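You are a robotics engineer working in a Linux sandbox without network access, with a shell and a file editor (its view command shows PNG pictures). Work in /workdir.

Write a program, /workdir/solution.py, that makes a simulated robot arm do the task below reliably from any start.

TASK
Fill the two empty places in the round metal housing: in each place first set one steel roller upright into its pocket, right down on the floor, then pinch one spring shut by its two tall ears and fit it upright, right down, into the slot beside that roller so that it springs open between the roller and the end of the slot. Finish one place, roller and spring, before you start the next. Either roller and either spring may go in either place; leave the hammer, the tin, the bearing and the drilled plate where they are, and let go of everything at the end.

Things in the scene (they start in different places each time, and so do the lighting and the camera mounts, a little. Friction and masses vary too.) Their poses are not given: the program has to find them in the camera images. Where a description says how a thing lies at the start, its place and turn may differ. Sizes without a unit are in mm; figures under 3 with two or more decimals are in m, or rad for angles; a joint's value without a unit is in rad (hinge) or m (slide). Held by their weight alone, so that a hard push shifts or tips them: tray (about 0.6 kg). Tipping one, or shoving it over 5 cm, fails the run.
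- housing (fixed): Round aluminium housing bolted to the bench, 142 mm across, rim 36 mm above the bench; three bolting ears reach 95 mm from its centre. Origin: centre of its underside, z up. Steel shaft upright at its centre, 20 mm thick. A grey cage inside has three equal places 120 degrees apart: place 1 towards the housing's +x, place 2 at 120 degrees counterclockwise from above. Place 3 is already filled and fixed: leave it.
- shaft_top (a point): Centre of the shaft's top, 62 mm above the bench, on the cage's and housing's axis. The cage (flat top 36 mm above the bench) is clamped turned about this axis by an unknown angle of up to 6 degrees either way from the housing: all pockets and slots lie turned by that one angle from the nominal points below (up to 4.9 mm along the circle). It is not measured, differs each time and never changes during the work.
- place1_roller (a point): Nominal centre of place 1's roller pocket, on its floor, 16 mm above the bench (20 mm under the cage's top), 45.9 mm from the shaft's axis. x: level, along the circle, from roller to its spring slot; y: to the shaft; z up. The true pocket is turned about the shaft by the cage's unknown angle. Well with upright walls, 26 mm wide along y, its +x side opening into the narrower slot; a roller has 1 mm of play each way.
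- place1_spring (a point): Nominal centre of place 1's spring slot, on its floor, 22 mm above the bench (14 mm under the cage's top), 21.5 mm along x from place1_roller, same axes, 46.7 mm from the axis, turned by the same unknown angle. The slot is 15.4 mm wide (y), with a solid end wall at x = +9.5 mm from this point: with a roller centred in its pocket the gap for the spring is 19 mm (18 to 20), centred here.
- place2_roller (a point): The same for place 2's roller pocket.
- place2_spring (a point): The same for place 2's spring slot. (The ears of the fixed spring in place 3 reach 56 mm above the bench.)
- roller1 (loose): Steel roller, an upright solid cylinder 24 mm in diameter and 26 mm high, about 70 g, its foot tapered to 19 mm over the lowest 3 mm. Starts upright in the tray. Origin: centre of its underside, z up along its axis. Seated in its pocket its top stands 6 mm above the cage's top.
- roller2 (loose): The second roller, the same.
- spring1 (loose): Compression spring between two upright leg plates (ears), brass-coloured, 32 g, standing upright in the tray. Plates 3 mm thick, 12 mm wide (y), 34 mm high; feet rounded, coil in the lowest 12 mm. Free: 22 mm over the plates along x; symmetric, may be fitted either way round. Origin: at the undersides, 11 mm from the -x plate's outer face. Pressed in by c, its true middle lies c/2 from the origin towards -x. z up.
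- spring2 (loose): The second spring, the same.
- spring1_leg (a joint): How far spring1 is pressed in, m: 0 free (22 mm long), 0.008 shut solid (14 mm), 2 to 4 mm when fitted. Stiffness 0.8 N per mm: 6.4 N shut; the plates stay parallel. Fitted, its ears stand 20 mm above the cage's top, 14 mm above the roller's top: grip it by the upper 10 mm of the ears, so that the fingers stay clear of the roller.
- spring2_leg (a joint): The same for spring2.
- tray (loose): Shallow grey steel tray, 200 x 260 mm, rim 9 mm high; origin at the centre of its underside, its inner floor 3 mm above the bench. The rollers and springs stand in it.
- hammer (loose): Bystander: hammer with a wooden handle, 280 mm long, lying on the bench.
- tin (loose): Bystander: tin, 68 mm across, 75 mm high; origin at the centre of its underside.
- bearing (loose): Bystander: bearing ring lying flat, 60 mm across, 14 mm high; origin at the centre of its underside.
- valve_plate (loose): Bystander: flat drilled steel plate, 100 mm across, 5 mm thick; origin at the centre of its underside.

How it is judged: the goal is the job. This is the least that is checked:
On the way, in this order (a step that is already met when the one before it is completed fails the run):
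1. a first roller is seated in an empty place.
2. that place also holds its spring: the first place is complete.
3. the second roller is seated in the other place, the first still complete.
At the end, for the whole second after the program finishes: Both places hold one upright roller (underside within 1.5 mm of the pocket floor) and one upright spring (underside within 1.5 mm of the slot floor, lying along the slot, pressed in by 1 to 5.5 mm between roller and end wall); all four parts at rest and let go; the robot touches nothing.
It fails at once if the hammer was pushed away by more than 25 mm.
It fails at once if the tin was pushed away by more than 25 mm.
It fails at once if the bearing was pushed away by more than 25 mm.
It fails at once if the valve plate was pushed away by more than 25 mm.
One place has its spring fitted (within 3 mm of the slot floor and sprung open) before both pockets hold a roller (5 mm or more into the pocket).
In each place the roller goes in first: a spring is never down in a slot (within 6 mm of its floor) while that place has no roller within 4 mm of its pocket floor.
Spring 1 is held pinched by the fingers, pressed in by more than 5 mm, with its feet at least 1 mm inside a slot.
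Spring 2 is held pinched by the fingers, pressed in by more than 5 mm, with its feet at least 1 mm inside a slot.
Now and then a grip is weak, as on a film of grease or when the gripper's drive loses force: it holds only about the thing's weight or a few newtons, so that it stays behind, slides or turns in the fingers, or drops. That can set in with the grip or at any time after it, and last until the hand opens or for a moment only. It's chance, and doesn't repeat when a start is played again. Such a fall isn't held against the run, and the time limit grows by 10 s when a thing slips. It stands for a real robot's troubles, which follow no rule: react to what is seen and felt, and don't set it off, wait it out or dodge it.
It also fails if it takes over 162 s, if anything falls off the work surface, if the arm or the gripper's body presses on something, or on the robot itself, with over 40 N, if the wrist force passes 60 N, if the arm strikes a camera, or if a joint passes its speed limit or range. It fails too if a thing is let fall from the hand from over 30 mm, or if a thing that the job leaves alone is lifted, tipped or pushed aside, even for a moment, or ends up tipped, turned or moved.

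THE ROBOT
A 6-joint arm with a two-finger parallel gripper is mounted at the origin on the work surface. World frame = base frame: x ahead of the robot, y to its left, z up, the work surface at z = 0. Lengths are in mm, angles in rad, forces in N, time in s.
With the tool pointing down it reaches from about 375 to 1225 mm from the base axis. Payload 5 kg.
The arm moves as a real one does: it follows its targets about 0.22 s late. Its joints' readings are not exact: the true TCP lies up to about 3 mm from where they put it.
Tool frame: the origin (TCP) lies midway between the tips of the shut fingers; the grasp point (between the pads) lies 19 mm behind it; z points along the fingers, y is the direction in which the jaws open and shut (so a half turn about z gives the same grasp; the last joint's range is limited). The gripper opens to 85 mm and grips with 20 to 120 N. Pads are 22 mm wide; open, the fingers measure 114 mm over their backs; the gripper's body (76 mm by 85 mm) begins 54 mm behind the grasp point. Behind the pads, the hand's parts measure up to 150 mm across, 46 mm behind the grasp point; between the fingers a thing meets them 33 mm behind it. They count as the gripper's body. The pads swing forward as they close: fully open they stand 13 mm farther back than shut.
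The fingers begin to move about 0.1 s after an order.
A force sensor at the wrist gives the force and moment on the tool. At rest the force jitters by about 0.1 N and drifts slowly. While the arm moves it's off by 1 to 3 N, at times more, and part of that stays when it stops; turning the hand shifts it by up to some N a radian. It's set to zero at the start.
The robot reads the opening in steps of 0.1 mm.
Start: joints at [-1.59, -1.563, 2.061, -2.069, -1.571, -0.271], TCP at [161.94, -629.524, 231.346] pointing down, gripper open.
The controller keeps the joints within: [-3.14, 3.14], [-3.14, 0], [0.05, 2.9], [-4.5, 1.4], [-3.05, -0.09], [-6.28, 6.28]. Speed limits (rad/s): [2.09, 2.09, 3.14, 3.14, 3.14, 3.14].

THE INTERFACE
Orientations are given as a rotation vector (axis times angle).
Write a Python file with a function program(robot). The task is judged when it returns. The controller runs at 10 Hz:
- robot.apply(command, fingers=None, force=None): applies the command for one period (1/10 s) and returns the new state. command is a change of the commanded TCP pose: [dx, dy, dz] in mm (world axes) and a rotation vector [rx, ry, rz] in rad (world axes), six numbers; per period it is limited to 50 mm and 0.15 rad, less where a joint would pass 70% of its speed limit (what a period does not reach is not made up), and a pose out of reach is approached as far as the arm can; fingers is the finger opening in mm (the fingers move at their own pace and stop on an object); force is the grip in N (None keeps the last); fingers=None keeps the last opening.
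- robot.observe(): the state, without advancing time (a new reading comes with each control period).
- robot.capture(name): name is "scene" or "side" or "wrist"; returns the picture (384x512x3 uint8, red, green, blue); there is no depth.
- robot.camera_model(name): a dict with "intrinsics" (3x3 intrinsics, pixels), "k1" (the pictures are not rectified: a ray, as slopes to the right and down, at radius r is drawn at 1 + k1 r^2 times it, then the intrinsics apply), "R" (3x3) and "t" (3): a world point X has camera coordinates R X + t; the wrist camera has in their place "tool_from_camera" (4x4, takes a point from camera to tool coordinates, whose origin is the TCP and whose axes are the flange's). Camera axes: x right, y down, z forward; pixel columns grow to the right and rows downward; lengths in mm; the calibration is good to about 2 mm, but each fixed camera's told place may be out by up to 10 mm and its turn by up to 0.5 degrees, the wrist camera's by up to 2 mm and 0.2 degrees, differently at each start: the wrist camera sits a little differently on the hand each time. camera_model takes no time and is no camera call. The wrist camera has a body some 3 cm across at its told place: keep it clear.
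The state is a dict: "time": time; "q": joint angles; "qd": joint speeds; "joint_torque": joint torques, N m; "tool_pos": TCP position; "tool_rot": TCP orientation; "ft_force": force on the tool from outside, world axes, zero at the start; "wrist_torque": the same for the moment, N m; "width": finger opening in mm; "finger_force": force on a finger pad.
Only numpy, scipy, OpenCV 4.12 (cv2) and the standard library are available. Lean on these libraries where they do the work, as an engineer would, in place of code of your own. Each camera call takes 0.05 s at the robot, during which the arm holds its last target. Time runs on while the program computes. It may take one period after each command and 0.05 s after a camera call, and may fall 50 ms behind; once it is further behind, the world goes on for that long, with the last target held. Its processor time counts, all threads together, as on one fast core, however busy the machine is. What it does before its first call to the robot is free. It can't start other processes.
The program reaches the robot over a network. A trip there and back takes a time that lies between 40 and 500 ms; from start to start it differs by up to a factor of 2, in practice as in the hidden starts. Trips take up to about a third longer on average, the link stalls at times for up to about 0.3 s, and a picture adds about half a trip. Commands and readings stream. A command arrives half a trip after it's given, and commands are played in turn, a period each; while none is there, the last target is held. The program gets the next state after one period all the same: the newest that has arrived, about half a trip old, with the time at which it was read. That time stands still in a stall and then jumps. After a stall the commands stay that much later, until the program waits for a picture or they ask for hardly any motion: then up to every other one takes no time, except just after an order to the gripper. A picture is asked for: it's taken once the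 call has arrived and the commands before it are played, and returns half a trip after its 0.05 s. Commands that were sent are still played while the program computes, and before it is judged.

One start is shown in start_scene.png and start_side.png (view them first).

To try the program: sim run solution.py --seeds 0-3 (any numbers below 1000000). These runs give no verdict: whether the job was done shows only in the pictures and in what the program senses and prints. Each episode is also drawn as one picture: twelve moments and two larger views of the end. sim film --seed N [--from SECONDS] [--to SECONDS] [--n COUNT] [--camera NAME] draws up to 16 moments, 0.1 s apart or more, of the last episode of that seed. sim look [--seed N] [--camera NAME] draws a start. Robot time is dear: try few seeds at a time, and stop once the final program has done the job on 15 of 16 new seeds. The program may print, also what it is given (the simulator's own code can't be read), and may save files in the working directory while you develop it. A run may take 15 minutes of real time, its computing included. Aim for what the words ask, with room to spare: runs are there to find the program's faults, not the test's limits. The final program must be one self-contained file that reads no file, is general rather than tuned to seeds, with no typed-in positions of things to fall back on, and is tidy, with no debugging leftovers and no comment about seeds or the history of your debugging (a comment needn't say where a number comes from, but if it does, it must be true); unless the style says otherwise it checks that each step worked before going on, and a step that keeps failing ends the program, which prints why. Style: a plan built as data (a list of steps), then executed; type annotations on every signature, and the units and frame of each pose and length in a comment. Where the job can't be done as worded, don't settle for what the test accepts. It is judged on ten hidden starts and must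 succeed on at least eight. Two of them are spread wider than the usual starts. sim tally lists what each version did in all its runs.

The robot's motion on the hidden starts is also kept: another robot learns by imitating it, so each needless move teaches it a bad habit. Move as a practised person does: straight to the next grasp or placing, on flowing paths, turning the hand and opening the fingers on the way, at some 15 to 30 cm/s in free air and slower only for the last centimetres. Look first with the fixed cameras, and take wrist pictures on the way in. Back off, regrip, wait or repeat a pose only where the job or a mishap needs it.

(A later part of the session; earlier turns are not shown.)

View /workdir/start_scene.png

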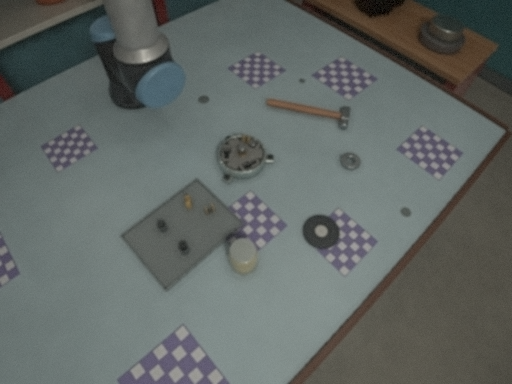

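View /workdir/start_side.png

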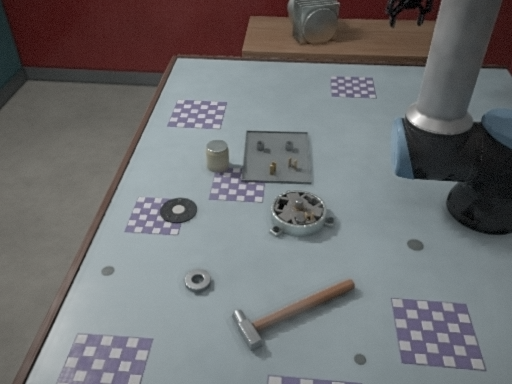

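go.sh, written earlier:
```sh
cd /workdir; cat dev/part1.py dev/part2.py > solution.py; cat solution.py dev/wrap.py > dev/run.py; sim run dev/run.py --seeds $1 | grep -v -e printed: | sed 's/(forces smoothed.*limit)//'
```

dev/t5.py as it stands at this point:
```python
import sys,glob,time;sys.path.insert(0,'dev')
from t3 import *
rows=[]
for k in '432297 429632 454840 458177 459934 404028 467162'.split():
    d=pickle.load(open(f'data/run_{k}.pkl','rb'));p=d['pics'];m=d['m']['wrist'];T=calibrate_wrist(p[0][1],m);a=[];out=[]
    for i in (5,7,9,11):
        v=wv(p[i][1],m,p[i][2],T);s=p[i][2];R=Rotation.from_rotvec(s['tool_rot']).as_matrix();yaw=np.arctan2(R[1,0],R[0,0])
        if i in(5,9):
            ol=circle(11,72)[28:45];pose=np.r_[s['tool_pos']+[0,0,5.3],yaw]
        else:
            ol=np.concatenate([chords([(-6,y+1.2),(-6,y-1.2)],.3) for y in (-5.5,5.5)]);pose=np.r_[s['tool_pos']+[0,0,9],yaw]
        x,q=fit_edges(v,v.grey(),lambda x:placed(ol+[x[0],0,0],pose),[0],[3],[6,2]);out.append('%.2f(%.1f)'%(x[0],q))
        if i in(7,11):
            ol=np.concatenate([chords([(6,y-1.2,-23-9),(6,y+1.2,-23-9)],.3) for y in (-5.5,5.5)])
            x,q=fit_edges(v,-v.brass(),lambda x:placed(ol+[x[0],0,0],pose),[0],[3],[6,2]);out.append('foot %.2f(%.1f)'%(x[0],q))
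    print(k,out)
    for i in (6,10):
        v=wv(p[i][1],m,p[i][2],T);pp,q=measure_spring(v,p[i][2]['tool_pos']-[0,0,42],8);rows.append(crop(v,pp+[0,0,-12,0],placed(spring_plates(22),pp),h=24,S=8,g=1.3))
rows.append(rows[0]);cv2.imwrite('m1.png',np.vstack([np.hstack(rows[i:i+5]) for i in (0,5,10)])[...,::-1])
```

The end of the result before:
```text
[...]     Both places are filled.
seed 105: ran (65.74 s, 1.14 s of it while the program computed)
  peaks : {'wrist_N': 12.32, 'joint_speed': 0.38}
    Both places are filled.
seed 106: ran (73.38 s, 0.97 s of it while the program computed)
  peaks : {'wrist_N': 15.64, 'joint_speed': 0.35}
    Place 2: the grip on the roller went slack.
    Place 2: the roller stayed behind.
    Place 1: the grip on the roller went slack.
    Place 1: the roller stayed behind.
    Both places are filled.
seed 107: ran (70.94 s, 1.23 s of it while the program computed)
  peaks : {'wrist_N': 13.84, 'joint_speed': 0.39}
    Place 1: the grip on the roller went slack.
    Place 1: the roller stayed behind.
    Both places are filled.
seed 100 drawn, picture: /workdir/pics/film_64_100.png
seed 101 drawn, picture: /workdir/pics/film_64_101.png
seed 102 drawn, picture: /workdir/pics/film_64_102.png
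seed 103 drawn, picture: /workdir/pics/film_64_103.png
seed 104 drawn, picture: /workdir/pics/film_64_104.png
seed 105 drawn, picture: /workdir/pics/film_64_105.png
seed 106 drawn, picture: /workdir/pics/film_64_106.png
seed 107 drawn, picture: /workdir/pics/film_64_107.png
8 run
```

```bash
cd /workdir; sim run solution.py --seeds 108-115 | grep -v -e printed: -e drawn | sed 's/(forces smoothed.*limit)//'; python3 -c "
import cv2,glob,numpy as np
a=[]
for s in range(100,116):
    im=cv2.imread(sorted(glob.glob(f'pics/film_*_{s}.png'))[-1])[675:,:600];c=cv2.resize(im[20:280,160:420],(470,470),interpolation=cv2.INTER_CUBIC);cv2.putText(c,str(s),(5,25),0,.9,(0,255,255),2);a.append(c)
cv2.imwrite('m1.png',np.clip(np.vstack([np.hstack(a[i:i+4]) for i in range(0,16,4)])*1.2,0,255).astype(np.uint8))"
```

View /workdir/m1.png

```text
seed 108: ran (57.38 s, 1.08 s of it while the program computed)
  peaks : {'wrist_N': 11.38, 'joint_speed': 0.42}
    Both places are filled.
seed 109: ran (60.61 s, 1.04 s of it while the program computed)
  peaks : {'wrist_N': 14.72, 'joint_speed': 0.38}
    Both places are filled.
seed 110: ran (72.28 s, 1.14 s of it while the program computed)
  peaks : {'wrist_N': 21.75, 'joint_speed': 0.36}
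    Place 2: the roller has shifted in the fingers.
    Both places are filled.
seed 111: ran (61.52 s, 1.28 s of it while the program computed)
  peaks : {'wrist_N': 14.6, 'joint_speed': 0.42}
    Both places are filled.
seed 112: ran (89.54 s, 1.25 s of it while the program computed)
  peaks : {'wrist_N': 18.57, 'joint_speed': 0.53}
    Place 1: the spring has shifted in the fingers.
    Place 1: the spring has shifted in the fingers.
    Both places are filled.
seed 113: ran (60.12 s, 1.14 s of it while the program computed)
  peaks : {'wrist_N': 14.17, 'joint_speed': 0.44}
    Place 2: the grip on the roller went slack.
    Place 2: the roller stayed behind.
    Both places are filled.
seed 114: ran (57.53 s, 1.21 s of it while the program computed)
  peaks : {'wrist_N': 10.87, 'joint_speed': 0.37}
    Both places are filled.
seed 115: ran (60.33 s, 1.08 s of it while the program computed)
  peaks : {'wrist_N': 10.17, 'joint_speed': 0.38}
    Both places are filled.
8 run
```

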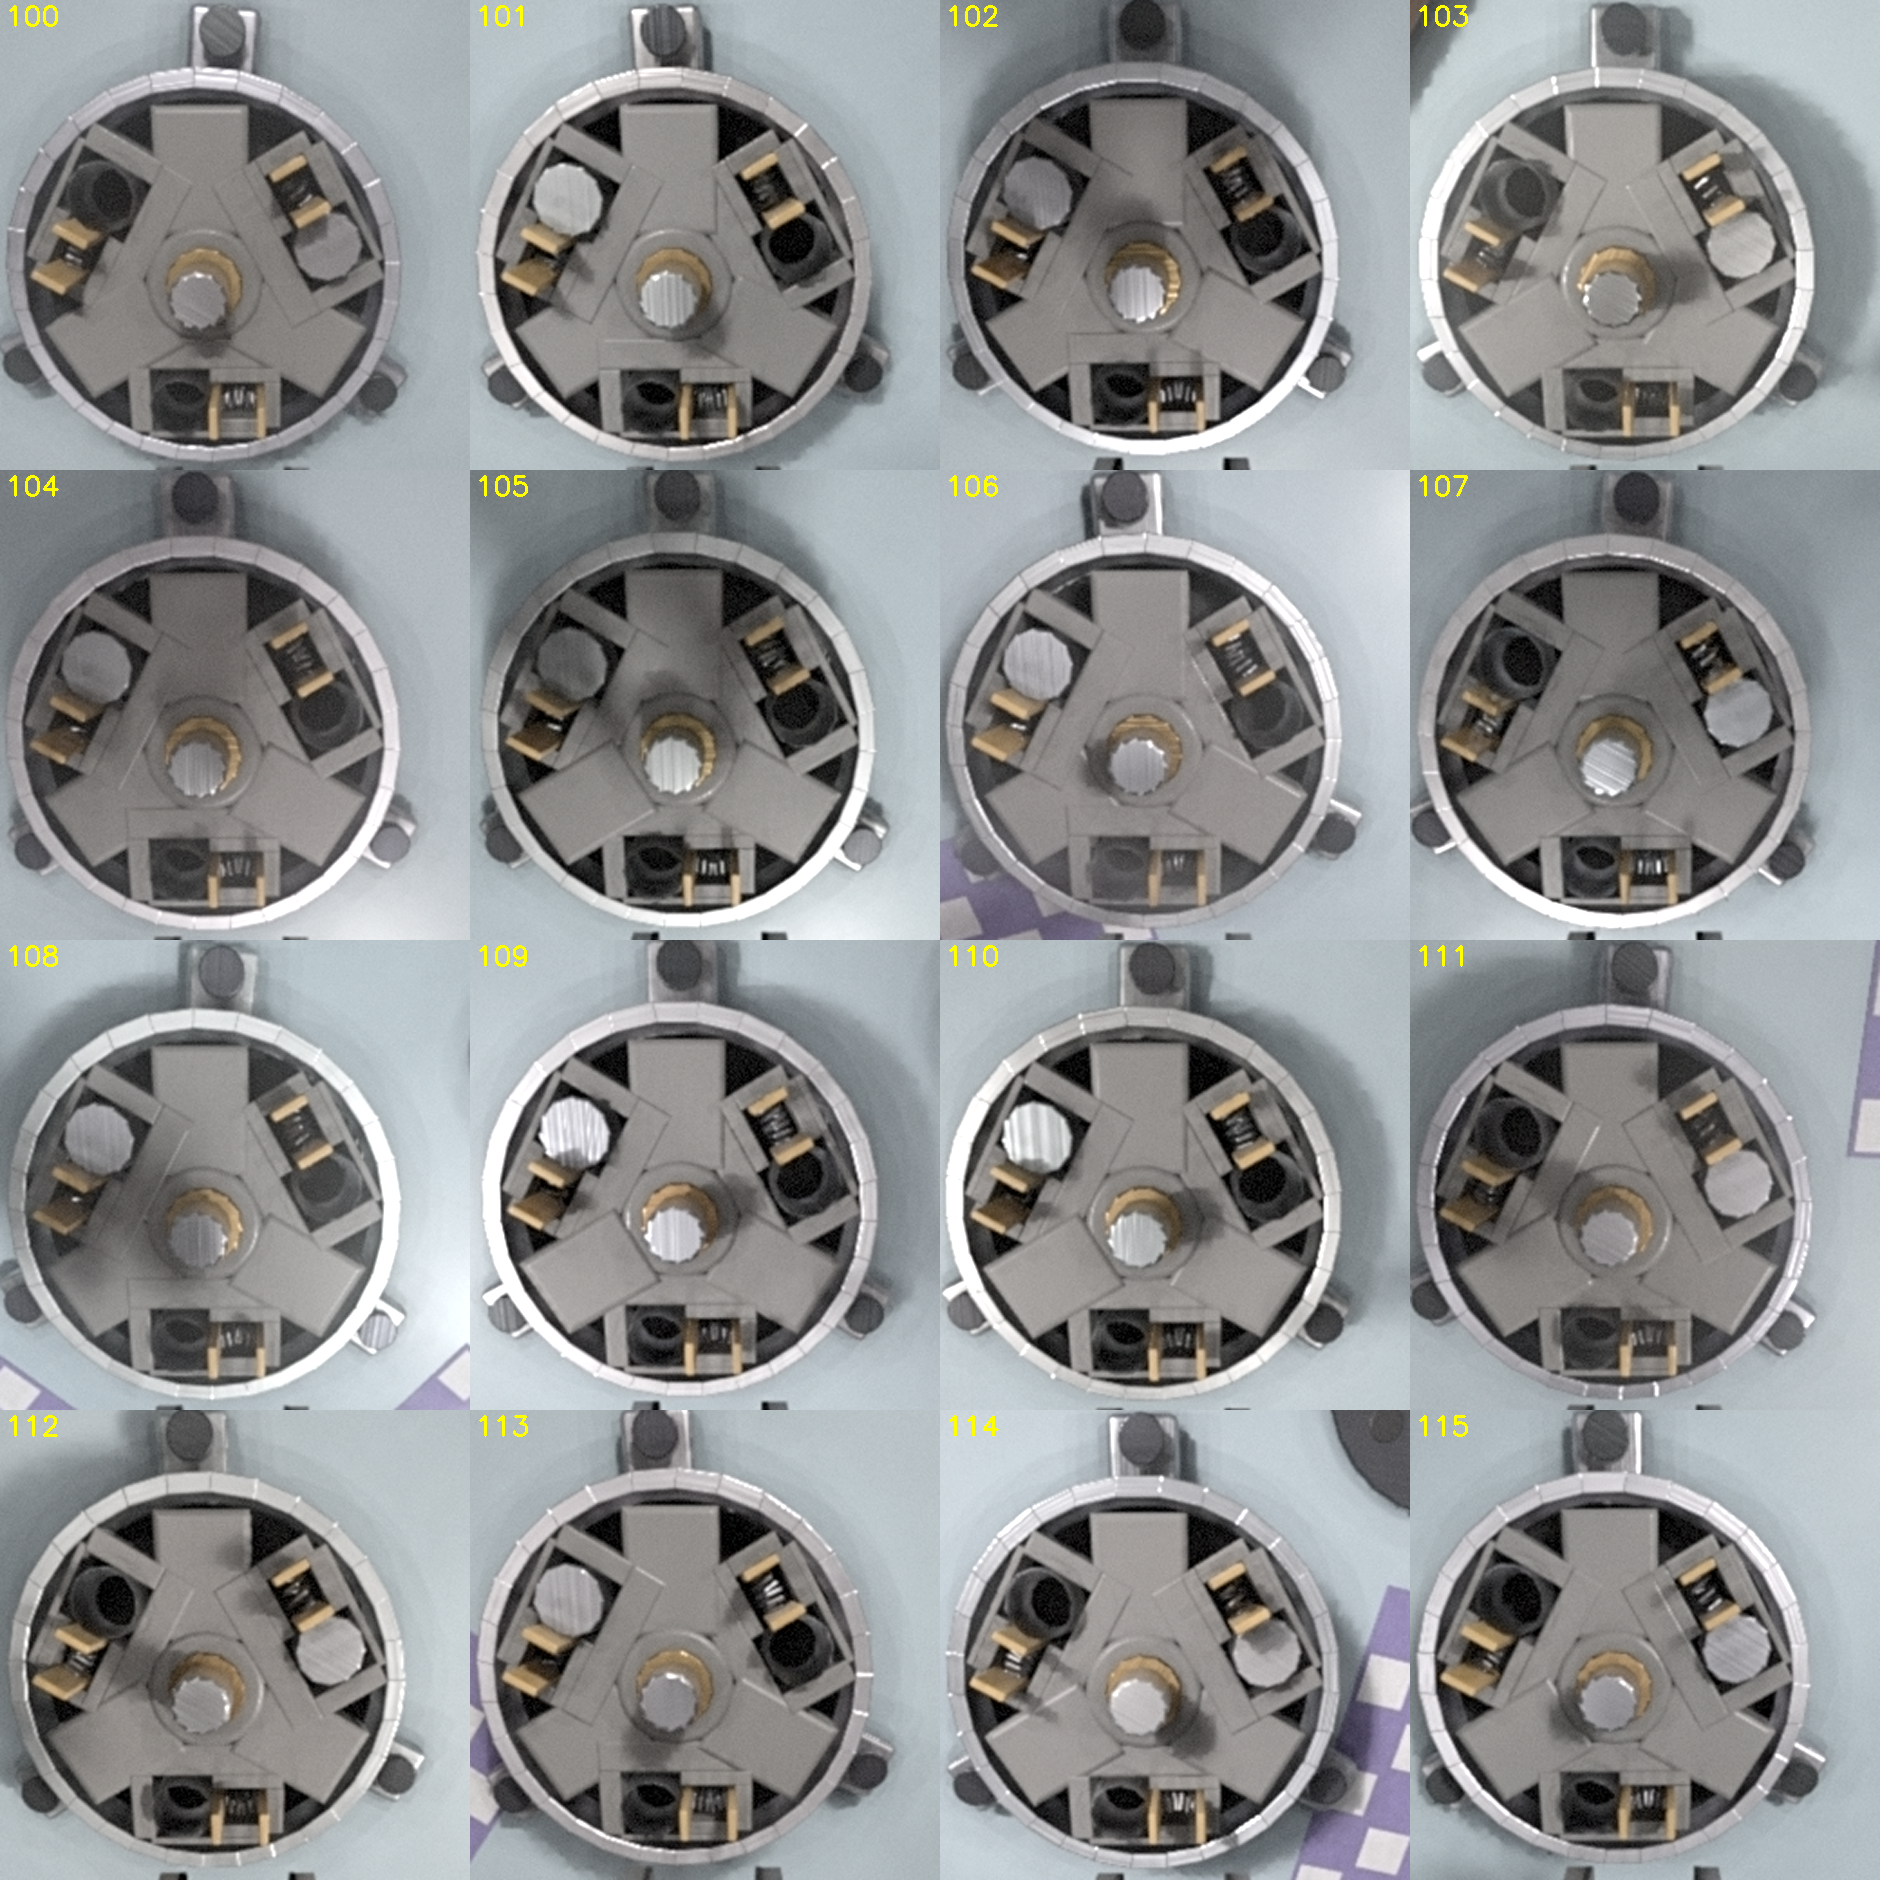

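```bash
cd /workdir; echo '{}' > dev/drops.json; bash dev/go.sh 110 | tee o.txt; bash dev/go.sh 112 | tee -a o.txt; python3 -c "
import pickle,cv2,numpy as np,re
rows=[]
for k in re.findall(r'key (\d+)',open('o.txt').read()):
    d=pickle.load(open(f'data/run_{k}.pkl','rb'));a=[cv2.resize(d['pics'][s[3]][1][195:295,205:305],None,fx=3.2,fy=3.2,interpolation=cv2.INTER_CUBIC) for s in d['snaps'] if s[0]=='fit'][:6]
    rows.append(np.hstack(a+[a[0]*0]*(6-len(a))))
cv2.imwrite('m1.png',np.clip(np.vstack(rows)[...,::-1]*1.4,0,255).astype(np.uint8))"
```

View /workdir/m1.png

```text
seed 110: ran (77.15 s, 1.6 s of it while the program computed)
  peaks : {'wrist_N': 24.78, 'joint_speed': 0.37}
    key 459567
       fit roller dz 31.67 F 0.0 [[-3.13, 0.0]]
    Place 2: the roller has shifted in the fingers.
      > put_back t=14.7 pic 6
       fit roller dz 1.15 F 16.5 [[0.11, 0.0]]
       fit spring dz 1.31 F 16.9 [[0.36, -0.14]]
    Place 1: no roller is in sight.
      > search t=44.8 pic 10
       cand [(np.float64(0.62), 'upright', [563.0, -231.0]), (np.float64(0.54), 'on its side', [464.0, -111.0])]
       found Sighting(quality=0.7773603200912476, stance='upright', pose=array([ 562.29, -232.56,   16.9 ,    0.  ]), floor=np.float64(3.897354130404384))
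    Place 1: the roller was found upright.
       fit roller dz 1.28 F 21.6 [[0.63, 0.0]]
       fit spring dz 1.39 F 16.5 [[0.74, -0.38]]
      > inspect t=73.7 pic 16
    Both places are filled.
    {'calibrate_wrist': 0.87, 'measure_tray': 0.79, 'measure_roller': 0.49, 'measure_spring': 0.65, 'measure_cage': 0.85, 'shift': 0.5}
seed 110 drawn, picture: /workdir/pics/film_73_110.png
1 run
seed 112: ran (61.58 s, 1.48 s of it while the program computed)
  peaks : {'wrist_N': 15.88, 'joint_speed': 0.53}
    key 428509
       fit roller dz -0.30 F 4.0 [[0.16, 0.0]]
       fit spring dz 0.40 F 13.4 [[0.0, -0.15]]
    Place 2: the grip on the roller went slack.
      > put_back t=34.6 pic 9
    Place 2: the roller stayed behind.
       fit roller dz 0.15 F 10.3 [[0.33, 0.0]]
       fit spring dz 0.44 F 10.9 [[0.28, -0.18]]
      > inspect t=58.0 pic 13
    Both places are filled.
    {'calibrate_wrist': 0.93, 'measure_tray': 1.0, 'measure_roller': 0.62, 'measure_spring': 0.67, 'measure_cage': 0.85, 'shift': 0.0}
seed 112 drawn, picture: /workdir/pics/film_74_112.png
1 run
```

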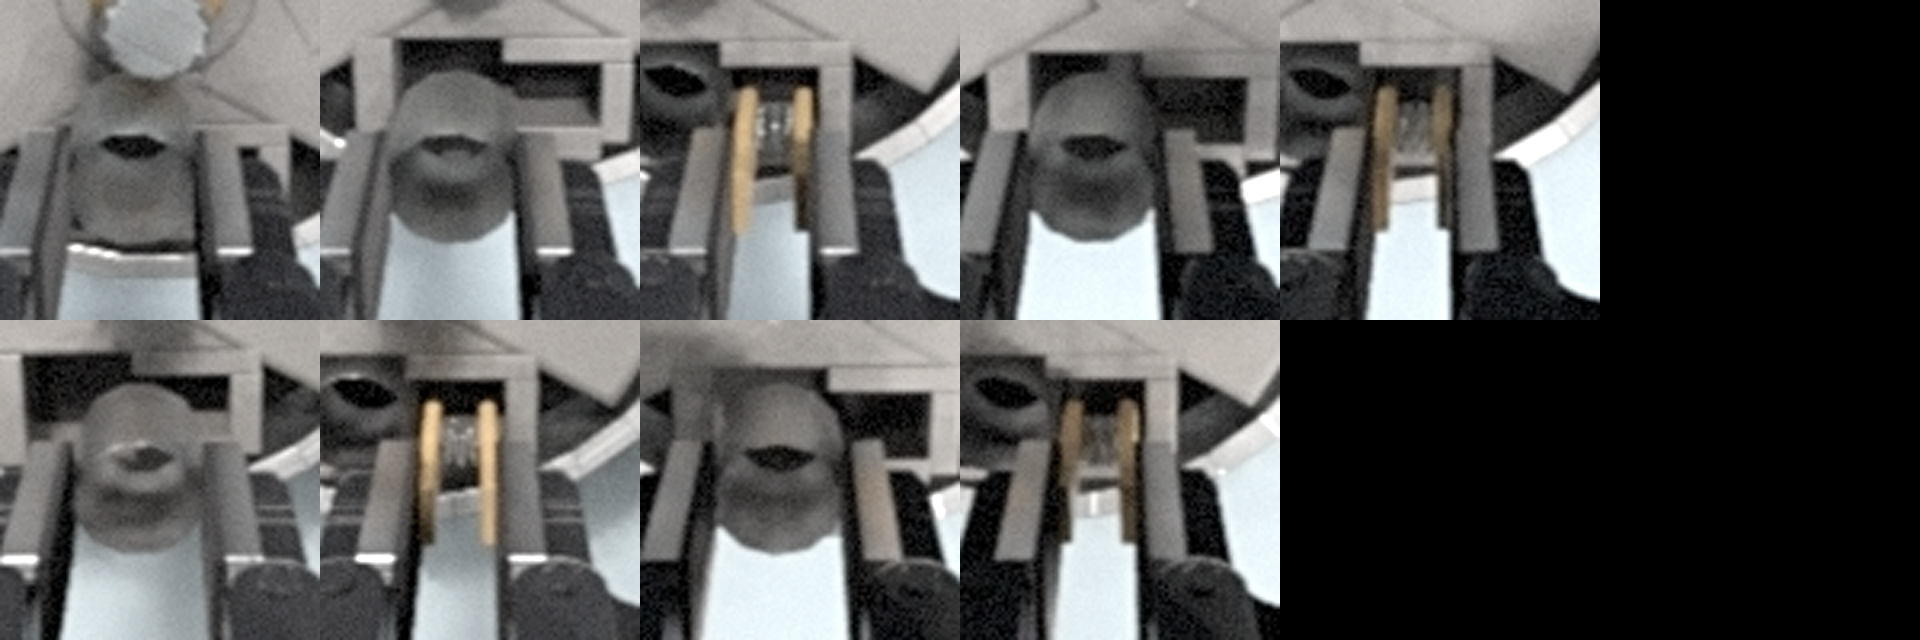

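```bash
cd /workdir && cat dev/part1.py
```

```bash
cd /workdir && cat dev/part2.py
```

```bash
cd /workdir && cat dev/t3.py dev/wrap.py dev/go.sh dev/ed.py; ls -lt data | head -60; sim tally | tail -30
```

```text
"""Fit a roller and a spring into each of the two empty places of the round housing.

Units are mm, rad, N and s. Frames:
  world  the robot's base frame, z up from the bench;
  tool   origin at the TCP, z along the fingers, y along the jaws, x towards the wrist camera;
  cage   origin on the shaft's axis at the cage's top, z up, x towards place 1.
A "level pose" is [x, y, z, yaw]: a world position and a turn about the vertical.
"""
from __future__ import annotations

from collections import Counter
from dataclasses import dataclass, replace
from typing import Any, Callable, Sequence

import cv2
import numpy as np
from scipy.optimize import least_squares
from scipy.spatial.transform import Rotation

cv2.setNumThreads(1)
Array = np.ndarray

# ---------------------------------------------------------------- the things (mm)

CAGE_TOP = 36.0                 # world z
TRAY_FLOOR, TRAY_RIM = 3.0, 9.0  # world z
TRAY_INSIDE = (97.0, 127.0)     # half sizes within the rim, tray frame
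THIRD = 2 * np.pi / 3           # rad from one place to the next
ROLLER_RADIUS, ROLLER_HEIGHT = 12.0, 26.0
ROLLER_FACE = 11.0              # radius of the dark disc that its top shows
SPRING_LENGTH, SPRING_SHUT, SPRING_HEIGHT = 22.0, 14.0, 34.0
PLATE_THICKNESS, PLATE_WIDTH = 3.0, 12.0

# Top edges of place 1, cage frame (x, y). Seen from above, the hollow lies left of each line.
WELL = [(32, -22), (58, -22), (58, 1), (52.7, 1), (52.7, 22), (37.3, 22), (37.3, 1), (32, 1), (32, -22)]
CAGE_WALLS = [[(56, -30), (37, -30)], [(36, 28), (56, 28)], [(61, 22), (61, -15)],
              [(-46, -16), (-60, -16), (-60, 16), (-42, 16)]]
BORE_RADIUS, HOUSING_RADIUS = 65.0, 71.0

# Outline of the fully open hand's -y half as the wrist camera sees it, tool frame, mm.
# The hand lies left of each line.
HAND_LINES = [[(9.7, -43.6, -14.45), (9.7, -48.6, -14.4)],
              [(-4.9, -42.25, -15.1), (8.2, -42.7, -13.85)],
              [(-6.0, -40.75, -40.05), (-7.1, -41.45, -19.0)],
              [(10.5, -52.8, -25.0), (10.7, -53.6, -42.75)],
              [(17.4, -19.85, -84.95), (16.8, -26.1, -77.3)],
              [(6.5, -61.4, -54.43), (6.5, -66.9, -56.27)],
              [(8.75, -10.1, -71.1), (8.75, -14.9, -71.1)]]
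FINGERTIP_ROW = 230             # wrist picture: the fingers may hide what lies below this pixel row


class Failure(Exception):
    """A step did not work; the message says why."""


# ---------------------------------------------------------------- geometry

def wrap(angle: float, period: float = 2 * np.pi) -> float:
    """The equivalent angle nearest to zero."""
    return (angle + period / 2) % period - period / 2


def turn(yaw: float) -> Array:
    """Rotation matrix about z."""
    c, s = np.cos(yaw), np.sin(yaw)
    return np.array([[c, -s, 0.0], [s, c, 0.0], [0.0, 0.0, 1.0]])


def placed(points: Array, pose: Sequence[float]) -> Array:
    """Points of a thing's own frame in the world, the thing being at a level pose."""
    return np.asarray(points, float) @ turn(pose[3]).T + np.asarray(pose[:3])


def chords(line: Sequence[Sequence[float]], spacing: float, margin: float = 0.0) -> Array:
    """Short directed pieces (n, 2, 3) along a polyline, kept `margin` mm from its corners."""
    corners = np.array([(*p, 0.0)[:3] for p in line], float)
    pieces = []
    for a, b in zip(corners, corners[1:]):
        length = np.linalg.norm(b - a)
        along = (b - a) / length
        starts = a + np.outer(np.linspace(margin, length - margin, max(2, int(length / spacing))), along)
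        pieces.append(np.stack([starts, starts + 0.1 * along], axis=1))
    return np.concatenate(pieces)


def circle(radius: float, count: int) -> Array:
    """Counterclockwise pieces (n, 2, 3) of a level circle about the origin."""
    angle = np.linspace(0, 2 * np.pi, count, endpoint=False)[:, None] + [0.0, 1e-3]
    return radius * np.stack([np.cos(angle), np.sin(angle), 0 * angle], axis=-1)


def rectangle(half_x: float, half_y: float) -> list[tuple[float, float]]:
    """Closed counterclockwise polyline about the origin."""
    return [(half_x, -half_y), (half_x, half_y), (-half_x, half_y), (-half_x, -half_y), (half_x, -half_y)]


def cage_outline(places: Sequence[int]) -> Array:
    """Top edges of the cage and the bore, with the wells of the given places; cage frame."""
    walls = np.concatenate([chords(line, 2.0, 1.5) for line in CAGE_WALLS])
    return np.concatenate([walls @ turn(k * THIRD).T for k in range(3)]
                          + [chords(WELL, 2.0, 1.5) @ turn(k * THIRD).T for k in places]
                          + [circle(BORE_RADIUS, 120)])


def spring_plates(length: float) -> Array:
    """Corners (plate, bottom/top, 4, 3) of a spring; origin midway between the tops of its ears."""
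    face = np.array(rectangle(PLATE_THICKNESS / 2, PLATE_WIDTH / 2)[:4])
    return np.array([[np.c_[face + [side * (length - PLATE_THICKNESS) / 2, 0], np.full(4, z)]
                      for z in (1 - SPRING_HEIGHT, 0.0)] for side in (-1, 1)])


# ---------------------------------------------------------------- pictures

@dataclass(frozen=True)
class View:
    """A picture and its camera: a point X has the camera coordinates R X + t (mm)."""
    image: Array
    K: Array
    k1: float
    R: Array
    t: Array

    @staticmethod
    def at(image: Array, model: dict, camera_pose: Array) -> View:
        """View of a camera whose 4x4 pose is given in the frame that points will be given in."""
        R = camera_pose[:3, :3].T
        return View(image, model["intrinsics"], model["k1"], R, -R @ camera_pose[:3, 3])

    @property
    def eye(self) -> Array:
        return -self.R.T @ self.t

    def project(self, points: Array) -> Array:
        """Pixels (..., 2) of points (..., 3)."""
        camera = points @ self.R.T + self.t
        slope = camera[..., :2] / camera[..., 2:]
        slope = slope * (1 + self.k1 * (slope ** 2).sum(-1, keepdims=True))
        return slope * self.K.diagonal()[:2] + self.K[:2, 2]

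    def on_level(self, pixel: Array, z: float) -> Array:
        """The point at height z that a pixel shows."""
        slope = cv2.undistortPoints(np.array([[pixel]], float), self.K, np.array([self.k1, 0, 0, 0]))
        ray = self.R.T @ np.append(slope, 1.0)
        return self.eye + ray * (z - self.eye[2]) / ray[2]

    def grey(self) -> Array:
        """Brightness, about 1 on the bench."""
        grey = cv2.GaussianBlur(self.image.astype(np.float32).mean(2), (0, 0), 0.7)
        return grey / np.median(grey[::4, ::4])

    def blue(self) -> Array:
        """Blue brightness, about 1 on the bench: steel is dark in it, the bench's purple squares are not."""
        blue = cv2.GaussianBlur(self.image[..., 2].astype(np.float32), (0, 0), 0.7)
        return blue / np.median(blue[::4, ::4])

    def brass(self) -> Array:
        """Excess of red over blue: about 0.5 on brass, about 0 on steel and on the bench."""
        rgb = cv2.GaussianBlur(self.image.astype(np.float32), (0, 0), 0.7)
        return (rgb[..., 0] - rgb[..., 2]) / np.median(rgb[::4, ::4])


@dataclass(frozen=True)
class Grid:
    """A level raster at height z: cell [row, column] lies at corner + step * (column, row); world, mm."""
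    corner: Array
    shape: tuple[int, int]
    step: float
    z: float

    @staticmethod
    def around(centre: Sequence[float], half: float, step: float, z: float) -> Grid:
        cells = int(half / step)
        return Grid(np.asarray(centre[:2]) - cells * step, (2 * cells + 1,) * 2, step, z)

    def points(self) -> Array:
        rows, columns = np.indices(self.shape)
        return np.dstack([self.corner[0] + self.step * columns, self.corner[1] + self.step * rows,
                          np.full(self.shape, self.z)])

    def draw(self, view: View, channel: Array) -> Array:
        """A channel of the view as seen from straight above."""
        return sample(channel, view.project(self.points()))

    def peaks(self, score: Array, count: int, apart: float) -> list[tuple[Array, tuple[int, int]]]:
        """World points and cells of the highest scores, at least `apart` mm from one another."""
        score, found = score.copy(), []
        for _ in range(count):
            column, row = cv2.minMaxLoc(score)[3]
            found.append((np.append(self.corner + self.step * np.array([column, row]), self.z), (row, column)))
            cv2.circle(score, (column, row), int(apart / self.step), -np.inf, -1)
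        return found


def sample(channel: Array, pixels: Array) -> Array:
    """Values of a channel at pixels (n, m, 2)."""
    return cv2.remap(channel, pixels.astype(np.float32), None, cv2.INTER_LINEAR, borderMode=cv2.BORDER_REPLICATE)


def edge_field(channel: Array, signed: bool = True) -> Array:
    """Complex image of the direction in which a channel brightens, of length about 1 on clear edges.

    Unsigned, the angle is doubled, so that it does not matter which side of an edge is the darker.
    """
    slope = (cv2.Sobel(channel, cv2.CV_32F, 1, 0) + 1j * cv2.Sobel(channel, cv2.CV_32F, 0, 1)) / 8
    slope /= np.abs(slope) + (0.02 if signed else 0.008)
    return slope if signed else slope ** 2


def agreement(field: Array, outline: Array, signed: bool = True) -> Array:
    """How well (-1 to 1) an outline, given in cells and centred on each cell in turn, lies on an edge field."""
    along = (outline[:, 1] - outline[:, 0])[:, :2] @ [1, 1j]
    normal = (-1j * along / np.abs(along)) ** (1 if signed else 2)
    cells = np.rint(outline[:, 0, :2]).astype(int)
    half = np.abs(cells).max()
    kernel = np.zeros((2 * half + 1,) * 2, np.complex64)
    np.add.at(kernel, (cells[:, 1] + half, cells[:, 0] + half), normal / len(normal))
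    score = sum(cv2.filter2D(np.float32(part(field)), -1, np.float32(part(kernel)), borderType=cv2.BORDER_CONSTANT)
                for part in (np.real, np.imag))
    return cv2.GaussianBlur(score, (0, 0), 0.7)


def match_outline(grey: Array, step: float, outline: Array, yaws: Sequence[float]) -> tuple[Array, Array]:
    """Best agreement, and its yaw, of a level outline with each cell of a top view whose cells measure `step` mm.

    The outline's darker side lies left of its pieces.
    """
    field = edge_field(grey)
    scores = [agreement(field, outline @ turn(yaw).T / step) for yaw in yaws]
    return np.max(scores, axis=0), np.asarray(yaws)[np.argmax(scores, axis=0)]


def fit_edges(view: View, channel: Array, model: Callable[[Array], Array], guess: Sequence[float],
              spread: Sequence[float], reaches: Sequence[float], last_row: float = 380.0) -> tuple[Array, float]:
    """Parameters that lay model(parameters), pieces with their darker side on the left, on the picture's edges.

    `spread` is each parameter's expected error, `reaches` how many pixels to search in each round.
    Also returns the share of the pieces in view that ended on an edge.
    """
    guess = np.asarray(guess, float)
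    best = guess
    for reach in reaches:
        ends = view.project(model(best))
        start, along = ends[:, 0], ends[:, 1] - ends[:, 0]
        normal = along[:, ::-1] * [-1, 1] / np.linalg.norm(along, axis=1, keepdims=True)
        offsets = np.arange(-reach - 0.75, reach + 0.8, 0.25)
        profile = sample(channel, start[:, None] + offsets[:, None] * normal[:, None])
        rise = profile[:, 6:] - profile[:, :-6]
        peak = rise.argmax(1)
        in_view = np.all((start > 3) & (start < [channel.shape[1] - 4, last_row]), axis=1)
        used = in_view & (peak > 0) & (peak < rise.shape[1] - 1) & (rise.max(1) > 0.03)
        if used.sum() < 8:
            return best, 0.0
        edge = (start + offsets[3:-3][peak, None] * normal)[used]
        normal, weight = normal[used], np.sqrt(np.minimum(rise.max(1)[used] / 0.12, 1.0))

        def misses(parameters: Array) -> Array:
            miss = ((view.project(model(parameters)[used, 0]) - edge) * normal).sum(1)
            return np.concatenate([weight * miss, 0.3 * (parameters - guess) / spread])

        result = least_squares(misses, best, loss="cauchy", f_scale=0.2 * reach, x_scale=spread, max_nfev=10)
        best = result.x
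    return best, float((np.abs(result.fun[:len(edge)] / weight) < 0.8).sum() / in_view.sum())


# ---------------------------------------------------------------- finding things

def calibrate_wrist(image: Array, model: dict) -> Array:
    """The wrist camera's true 4x4 pose in the tool frame, from where it sees the open hand."""
    told = model["tool_from_camera"]
    view = View.at(image, model, told)
    half = np.concatenate([chords(line, 0.7) for line in HAND_LINES])
    hand = np.concatenate([half, half[:, ::-1] * [1, -1, 1]])
    tips = np.array([0.0, 0.0, -14.0])          # tool frame

    def seen(error: Array) -> Array:
        return (hand - tips) @ Rotation.from_rotvec(error[3:]).as_matrix().T + tips + error[:3]

    error, share = fit_edges(view, view.grey(), seen, np.zeros(6), [2, 2, 2, 0.004, 0.004, 0.004], [12, 6, 3, 1.5])
    if share < 0.5:
        raise Failure("the wrist camera does not show the open fingers")
    undo = np.eye(4)
    undo[:3, :3] = Rotation.from_rotvec(error[3:]).as_matrix().T
    undo[:3, 3] = tips - undo[:3, :3] @ (tips + error[:3])
    return undo @ told


def search_bench(views: Sequence[View], outline: Array, z: float, yaws: Sequence[float], step: float) -> Array:
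    """Level pose at which the fixed cameras together best show an outline, within the arm's reach."""
    grid = Grid(np.array([100.0, -750.0]), (int(1400 / step), int(1000 / step)), step, z)    # world, mm
    slack = np.ones((2 * int(9 / step) + 1,) * 2, np.uint8)      # the cameras disagree by some mm
    matches = [match_outline(grid.draw(view, view.grey()), step, outline, yaws) for view in views]
    (point, _), = grid.peaks(sum(cv2.dilate(score, slack) for score, _ in matches), 1, 0.0)
    near = np.linalg.norm(grid.points() - point, axis=2) < 20.0
    found = [grid.peaks(np.where(near, score, -1), 1, 0.0)[0] for score, _ in matches]
    clearest = int(np.argmax([score[cell] for (score, _), (_, cell) in zip(matches, found)]))
    return np.append(np.mean([point for point, _ in found], axis=0), matches[clearest][1][found[clearest][1]])


def find_tray(views: Sequence[View]) -> Array:
    """Rough level pose of the middle of the tray's rim, from the fixed cameras."""
    outline = np.concatenate([chords(rectangle(103, 133), 4.0), chords(rectangle(93, 123)[::-1], 4.0)])
    return search_bench(views, outline, TRAY_RIM - 3, np.radians(np.arange(-90, 90, 5)), 6.0)


def match_cage(view: View, near: Array, half: float, step: float, yaws: Sequence[float]) -> Array:
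    """Level pose, up to a third of a turn, at which the cage best fits within `half` mm of a world point."""
    grid = Grid.around(near, half + HOUSING_RADIUS, step, CAGE_TOP)
    score, yaw = match_outline(grid.draw(view, view.grey()), step, cage_outline(range(3)), yaws)
    (point, cell), = grid.peaks(score, 1, 0.0)
    return np.append(point, yaw[cell])


def find_cage(views: Sequence[View]) -> Array:
    """Rough level pose of the cage frame from the fixed cameras, the sharpest of which comes first."""
    thirds = np.radians(np.arange(0, 120, 12))
    centre = search_bench(views, cage_outline(range(3)), CAGE_TOP, thirds, 3.5)
    poses = [match_cage(view, centre, 20.0, 1.5, np.radians(np.arange(0, 120, 3))) for view in views]
    yaws = poses[0][3] + THIRD * np.arange(3)
    ears = np.mgrid[39:52:3, 4:22:3, 4:20:4].reshape(3, -1).T @ turn(2 * THIRD).T    # place 3, cage frame
    brass = sum(sample(view.brass(), view.project(np.array([placed(ears, [*pose[:3], yaw]) for yaw in yaws]))).mean(1)
                for view, pose in zip(views, poses))
    return np.append(np.mean(poses, axis=0)[:3], yaws[np.argmax(brass)])


def measure_cage(view: View, rough: Array, empty: Sequence[int]) -> Array:
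    """Exact level pose of the cage frame in a wrist picture; `empty` lists the places with open wells."""
    guess = match_cage(view, rough, 30.0, 1.5, rough[3] + np.radians(np.arange(-15, 16, 2.5)))
    outline = cage_outline(empty)
    pose, share = fit_edges(view, view.grey(), lambda p: placed(outline, p), guess, [3, 3, 3, 0.05],
                            [4, 2, 1.5], FINGERTIP_ROW)
    if share < 0.45:
        raise Failure("the wrist camera does not show the cage")
    return pose


def measure_tray(view: View, rough: Array) -> Array:
    """Exact level pose of the middle of the tray's rim in a wrist picture."""
    outline = chords(rectangle(*TRAY_INSIDE), 3.0, 5.0)
    grid = Grid.around(rough, 200.0, 2.0, TRAY_RIM)
    line = np.concatenate([outline, chords(rectangle(*np.subtract(TRAY_INSIDE, 4))[::-1], 3.0, 5.0)])
    score, yaw = match_outline(grid.draw(view, view.grey()), grid.step, line, rough[3] + np.radians(np.arange(-6, 7)))
    (point, cell), = grid.peaks(score, 1, 0.0)
    pose, share = fit_edges(view, view.grey(), lambda p: placed(outline, p), [*point, yaw[cell]],
                            [3, 3, 2, 0.03], [4, 2, 1.5])
    if share < 0.35:
        raise Failure("the wrist camera does not show the tray")
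    return pose


def roller_likeness(view: View, grid: Grid) -> Array:
    """For each cell, how much it looks like the middle of an upright roller's top: round, and darker than a shadow."""
    grey = grid.draw(view, view.grey())
    roundness = agreement(edge_field(grey), circle(ROLLER_FACE / grid.step, 72))
    return roundness - 0.7 * cv2.GaussianBlur(grey, (0, 0), 5.0 / grid.step)


def measure_roller(view: View, near: Array, half: float) -> tuple[Array, float]:
    """Level pose of the top of an upright roller within `half` mm of the world point `near`, and the fit's quality."""
    grid = Grid.around(near, half + ROLLER_RADIUS + 2, 0.7, near[2])
    rim = circle(ROLLER_FACE, 72)
    within = np.linalg.norm(grid.points() - near[:3], axis=2) < half
    (point, _), = grid.peaks(np.where(within, roller_likeness(view, grid), -np.inf), 1, 0.0)
    centre, share = fit_edges(view, view.grey(), lambda p: rim + [*p, near[2]], point[:2], [2, 2], [2.5, 1.5])
    return np.array([*centre, near[2], 0.0]), share


def spring_outline(view: View, plates: Array) -> Callable[[Array], Array]:
    """Maps a spring's corners to the edges of its ears, for poses near that of the corners `plates`."""
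    lines = []
    for plate, pixels in enumerate(view.project(plates)):
        lines += [((plate, 1, k), (plate, 1, (k + 1) % 4)) for k in range(4)]
        hull = cv2.convexHull(pixels.reshape(8, 2).astype(np.float32), clockwise=True, returnPoints=False).ravel()
        lines += [((plate, a // 4, a % 4), (plate, b // 4, b % 4))
                  for a, b in zip(hull, np.roll(hull, -1)) if abs(a - b) == 4]
    first, second = (tuple(np.array(ends).T) for ends in zip(*lines))
    shares = np.linspace(0.15, 0.85, 8)[:, None, None] + np.array([0.0, 0.01])[:, None]

    def pieces(corners: Array) -> Array:
        a, b = corners[first][:, None, None], corners[second][:, None, None]
        return (a + shares * (b - a)).reshape(-1, 2, 3)

    return pieces


def measure_spring(view: View, near: Array, half: float, length: float = SPRING_LENGTH) -> tuple[Array, float]:
    """Level pose of the top of an upright spring within `half` mm of the world point `near`, and the fit's quality."""
    plates, brass = spring_plates(length), view.brass()
    centre = view.project(near[:3])
    scale = view.K[0, 0] / np.linalg.norm(near[:3] - view.eye)      # pixels per mm
    size, play = int(36 * scale), int(half * scale)
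    patch = cv2.getRectSubPix(brass, (2 * (size + play) + 1,) * 2, tuple(centre))
    trials = []
    for yaw in np.radians(np.arange(0, 180, 7.5)):
        corners = view.project(placed(plates, [*near[:3], yaw])) - centre + size
        corners = np.rint(16 * corners).astype(np.int32)
        drawing = np.zeros((2 * size + 1,) * 2, np.uint8)
        for faces, shade in ((corners.reshape(2, 8, 2), 120), (corners[:, 1], 250)):
            for face in faces:
                cv2.fillConvexPoly(drawing, cv2.convexHull(face), shade, cv2.LINE_AA, 4)
        _, score, _, shift = cv2.minMaxLoc(cv2.matchTemplate(patch, drawing.astype(np.float32), cv2.TM_CCOEFF_NORMED))
        trials.append((score, yaw, shift))
    score, yaw, shift = max(trials)
    x, y, z = view.on_level(centre + shift - play, near[2])
    outline = spring_outline(view, placed(plates, [x, y, z, yaw]))
    (x, y, yaw), share = fit_edges(view, -brass, lambda p: outline(placed(plates, [p[0], p[1], z, p[2]])),
                                   [x, y, yaw], [2, 2, 0.2], [2.5, 2, 1.5])
    return np.array([x, y, z, yaw]), (score + share) / 2


@dataclass(frozen=True, eq=False)
class Kind:
    """A sort of part and how it is handled; lengths in mm."""
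    name: str
    height: float
    seat: tuple[float, float, float]    # middle of its top when fitted in place 1, cage frame
    grip_depth: float                   # how far the TCP goes below its top
    held_width: float                   # the opening's reading when it is gripped by the fingertips
    approach_width: float               # opening on the way to it
    release_width: float                # opening once it is fitted
    hover: float                        # how far above its fitted height it is held for the last picture
    overtravel: float                   # how far the TCP may go below its fitted height, feeling for the floor
    measure: Callable[[View, Array, float], tuple[Array, float]]
    far_edge: Array                     # pieces of its top's edge away from the camera; origin on its top, x to the camera
    solids: Array                       # corners of its convex solids, origin at its middle
    stances: dict[str, Array]           # how it can rest, as turns from upright; lying, its top points along +x


TOPPLE = Rotation.from_rotvec([0, np.pi / 2, 0]).as_matrix()
ROLLER = Kind("roller", ROLLER_HEIGHT, seat=(45.0, -9.0, 6.0), grip_depth=5.3, held_width=22.1, approach_width=34.0,
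              release_width=30.0, hover=23.0, overtravel=1.0, measure=measure_roller,
              far_edge=circle(ROLLER_FACE, 72)[28:45] + [0.75, 0, 0],
              solids=np.concatenate([circle(radius, 24)[:, 0] + [0, 0, z] for radius, z in (
                  (ROLLER_FACE, -13), (ROLLER_RADIUS, -12), (ROLLER_RADIUS, 12), (ROLLER_FACE, 13))])[None],
              stances={"upright": np.eye(3), "on its side": TOPPLE})
SPRING = Kind("spring", SPRING_HEIGHT, seat=(45.0, 12.5, 20.0), grip_depth=9.0, held_width=12.6, approach_width=32.0,
              release_width=27.0, hover=19.0, overtravel=3.0, measure=measure_spring,
              far_edge=np.concatenate([chords([(-5.5, y + 1.2), (-5.5, y - 1.2)], 0.3) for y in (-5.5, 5.5)]),
              solids=spring_plates(SPRING_LENGTH).reshape(2, 8, 3) + [0, 0, SPRING_HEIGHT / 2],
              stances={"upright": np.eye(3), "on its side": TOPPLE @ turn(np.pi / 2), "on one ear": TOPPLE})
# Lines along a lying roller, where its highlights run; origin at its middle, x along its axis.
ROLLER_STRIPES = np.concatenate([chords([(-10, y, 10), (10, y, 10)], 1.5) for y in np.arange(-8, 9, 2)])
CLEAR_FIT = 0.52                # least quality of a fit that counts as seeing the part


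def survey_tray(view: View, tray: Array) -> dict[Kind, list[Array]]:
    """Level poses of the tops of the upright parts in the tray, whose rim is at the level pose `tray`."""
    floor = tray[2] - TRAY_RIM + TRAY_FLOOR
    grid = Grid.around(tray, 160.0, 1.0, floor + ROLLER_HEIGHT)
    inside = np.all(np.abs((grid.points() - tray[:3]) @ turn(tray[3]))[..., :2] < np.subtract(TRAY_INSIDE, 8), axis=2)
    brass = cv2.GaussianBlur(grid.draw(view, view.brass()), (0, 0), 7.0)
    parts = {}
    for kind, score, half in ((ROLLER, roller_likeness(view, grid), 3.0), (SPRING, brass, 18.0)):
        fits = [kind.measure(view, np.append(point[:2], floor + kind.height), half)
                for point, _ in grid.peaks(np.where(inside, score, -np.inf), 2, 33.0)]
        parts[kind] = [pose for pose, quality in fits if quality > CLEAR_FIT]
    return parts


def measure_slip(view: View, kind: Kind, hand: Array) -> tuple[float, float]:
    """How far (mm) a held part has slid down, and how far its foot has swung along the tool's x.

    `hand` is the TCP's level pose. A roller's foot does not stand out, so its swing is given as zero.
    """
    top = hand[:4] + [0, 0, kind.grip_depth, 0]

    def shift(channel: Array, edge: Array) -> tuple[float, float]:
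        """Seeming shift of an edge towards the camera, and the shift that sliding down by 1 mm would give."""
        (moved,), share = fit_edges(view, channel, lambda p: placed(edge + [p[0], 0, 0], top), [0.0], [5.0], [12, 2])
        ray = view.eye - placed(edge[:, 0], top).mean(0)
        return moved if share > 0.4 else np.nan, np.linalg.norm(ray[:2]) / ray[2]

    moved, per_mm = shift(view.grey(), kind.far_edge)
    slide = float(np.nan_to_num(moved) / per_mm)
    if kind is ROLLER:
        return slide, 0.0
    # Near edges of the ears' feet; origin on the spring's top, x to the camera, mm.
    feet = np.concatenate([chords([(6.3, y - 1.2, -32), (6.3, y + 1.2, -32)], 0.3) for y in (-5.5, 5.5)])
    moved, per_mm = shift(-view.brass(), feet)
    return slide, float(np.nan_to_num(moved - slide * per_mm))


def measure_rise(view: View, seat: Array) -> tuple[float, float]:
    """How far (mm) a spring in its slot stands above the world point `seat` of its top, and the fit's quality."""
    fits = [measure_spring(view, seat + [0, 0, rise], 3.0, 20.0) for rise in (0, 6, 12, 18)]
    pose, quality = max(fits, key=lambda fit: fit[1])
    ray = view.eye - pose[:3]
    return pose[2] - seat[2] + ray[2] * (seat - pose[:3])[:2] @ ray[:2] / (ray[:2] @ ray[:2]), quality


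@dataclass(frozen=True)
class Sighting:
    """A dropped part."""
    quality: float
    stance: str
    pose: Array                 # level pose of its middle
    floor: float                # world z of what it rests on


def silhouette(view: View, solids: Array) -> Array:
    """Pieces (n, 2, 2), in pixels, of the outline of convex solids given by their corners in the world."""
    hulls = [cv2.convexHull(pixels.astype(np.float32))[:, 0] for pixels in view.project(solids)]
    pieces = []
    for hull in hulls:
        closed = np.vstack([hull, hull[:1]])
        run = np.append(0, np.cumsum(np.linalg.norm(np.diff(closed, axis=0), axis=1)))
        at = np.arange(0, run[-1] - 0.1)[:, None] + [0.0, 0.1]
        own = np.stack([np.interp(at, run, closed[:, 0]), np.interp(at, run, closed[:, 1])], axis=-1)
        pieces += [piece for piece in own if all(other is hull or cv2.pointPolygonTest(other, piece[0], False) < 0
                                                 for other in hulls)]
    return np.array(pieces)


def identify(view: View, kind: Kind, near: Array, floor: float, yaw_step: float) -> Sighting:
    """The best of the ways in which a part may rest at height `floor`, within about 22 mm of the world point `near`."""
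    channel = view.blue() if kind is ROLLER else -view.brass()
    sightings = []
    for stance, attitude in kind.stances.items():
        solids = kind.solids @ attitude.T
        middle = np.append(near[:2], floor - solids[..., 2].min())
        centre = np.rint(view.project(middle))
        scale = view.K[0, 0] / np.linalg.norm(middle - view.eye)        # pixels per mm
        size, play = int(46 * scale), int(22 * scale)
        glossy = kind is ROLLER and stance != "upright"                 # its sides mirror light and dark in stripes
        field = edge_field(cv2.getRectSubPix(channel, (2 * size + 1,) * 2, tuple(centre)), not glossy)
        for yaw in np.arange(0, np.pi, yaw_step) if kind is SPRING or glossy else [0.0]:
            outline = silhouette(view, placed(solids, [*middle, yaw]))
            if glossy:
                outline = np.concatenate([outline, view.project(placed(ROLLER_STRIPES, [*middle, yaw]))])
            elif kind is ROLLER:
                outline = view.project(circle(ROLLER_FACE, 72) + middle + [0, 0, ROLLER_HEIGHT / 2])[:, ::-1]
            score = agreement(field, outline - centre, not glossy)[size - play:size + play + 1, size - play:size + play + 1]
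            _, quality, _, shift = cv2.minMaxLoc(score)
            point = view.on_level(view.project(middle) + shift - play, middle[2])
            sightings.append(Sighting(quality * (1.5 if glossy else 1.0), stance, np.append(point, yaw), floor))
    return max(sightings, key=lambda sighting: sighting.quality)


def orient_spring(views: Sequence[View], spring: Sighting) -> Sighting:
    """Settles which end of a lying spring is its top: the coil, rough to look at, is at the other end."""
    # Points in the coil, about the lying spring's middle, mm.
    coil = np.mgrid[-6:6.1:1, -4:4.1:1, -15:-6.9:1].reshape(3, -1).T @ SPRING.stances[spring.stance].T
    poses = [spring.pose, spring.pose + [0, 0, 0, np.pi]]
    marks = np.array([placed(coil, pose) for pose in poses])
    roughness = sum(sample(np.abs(cv2.Laplacian(view.grey(), -1)), view.project(marks)).mean(1) for view in views)
    return replace(spring, pose=poses[np.argmax(roughness)])
```

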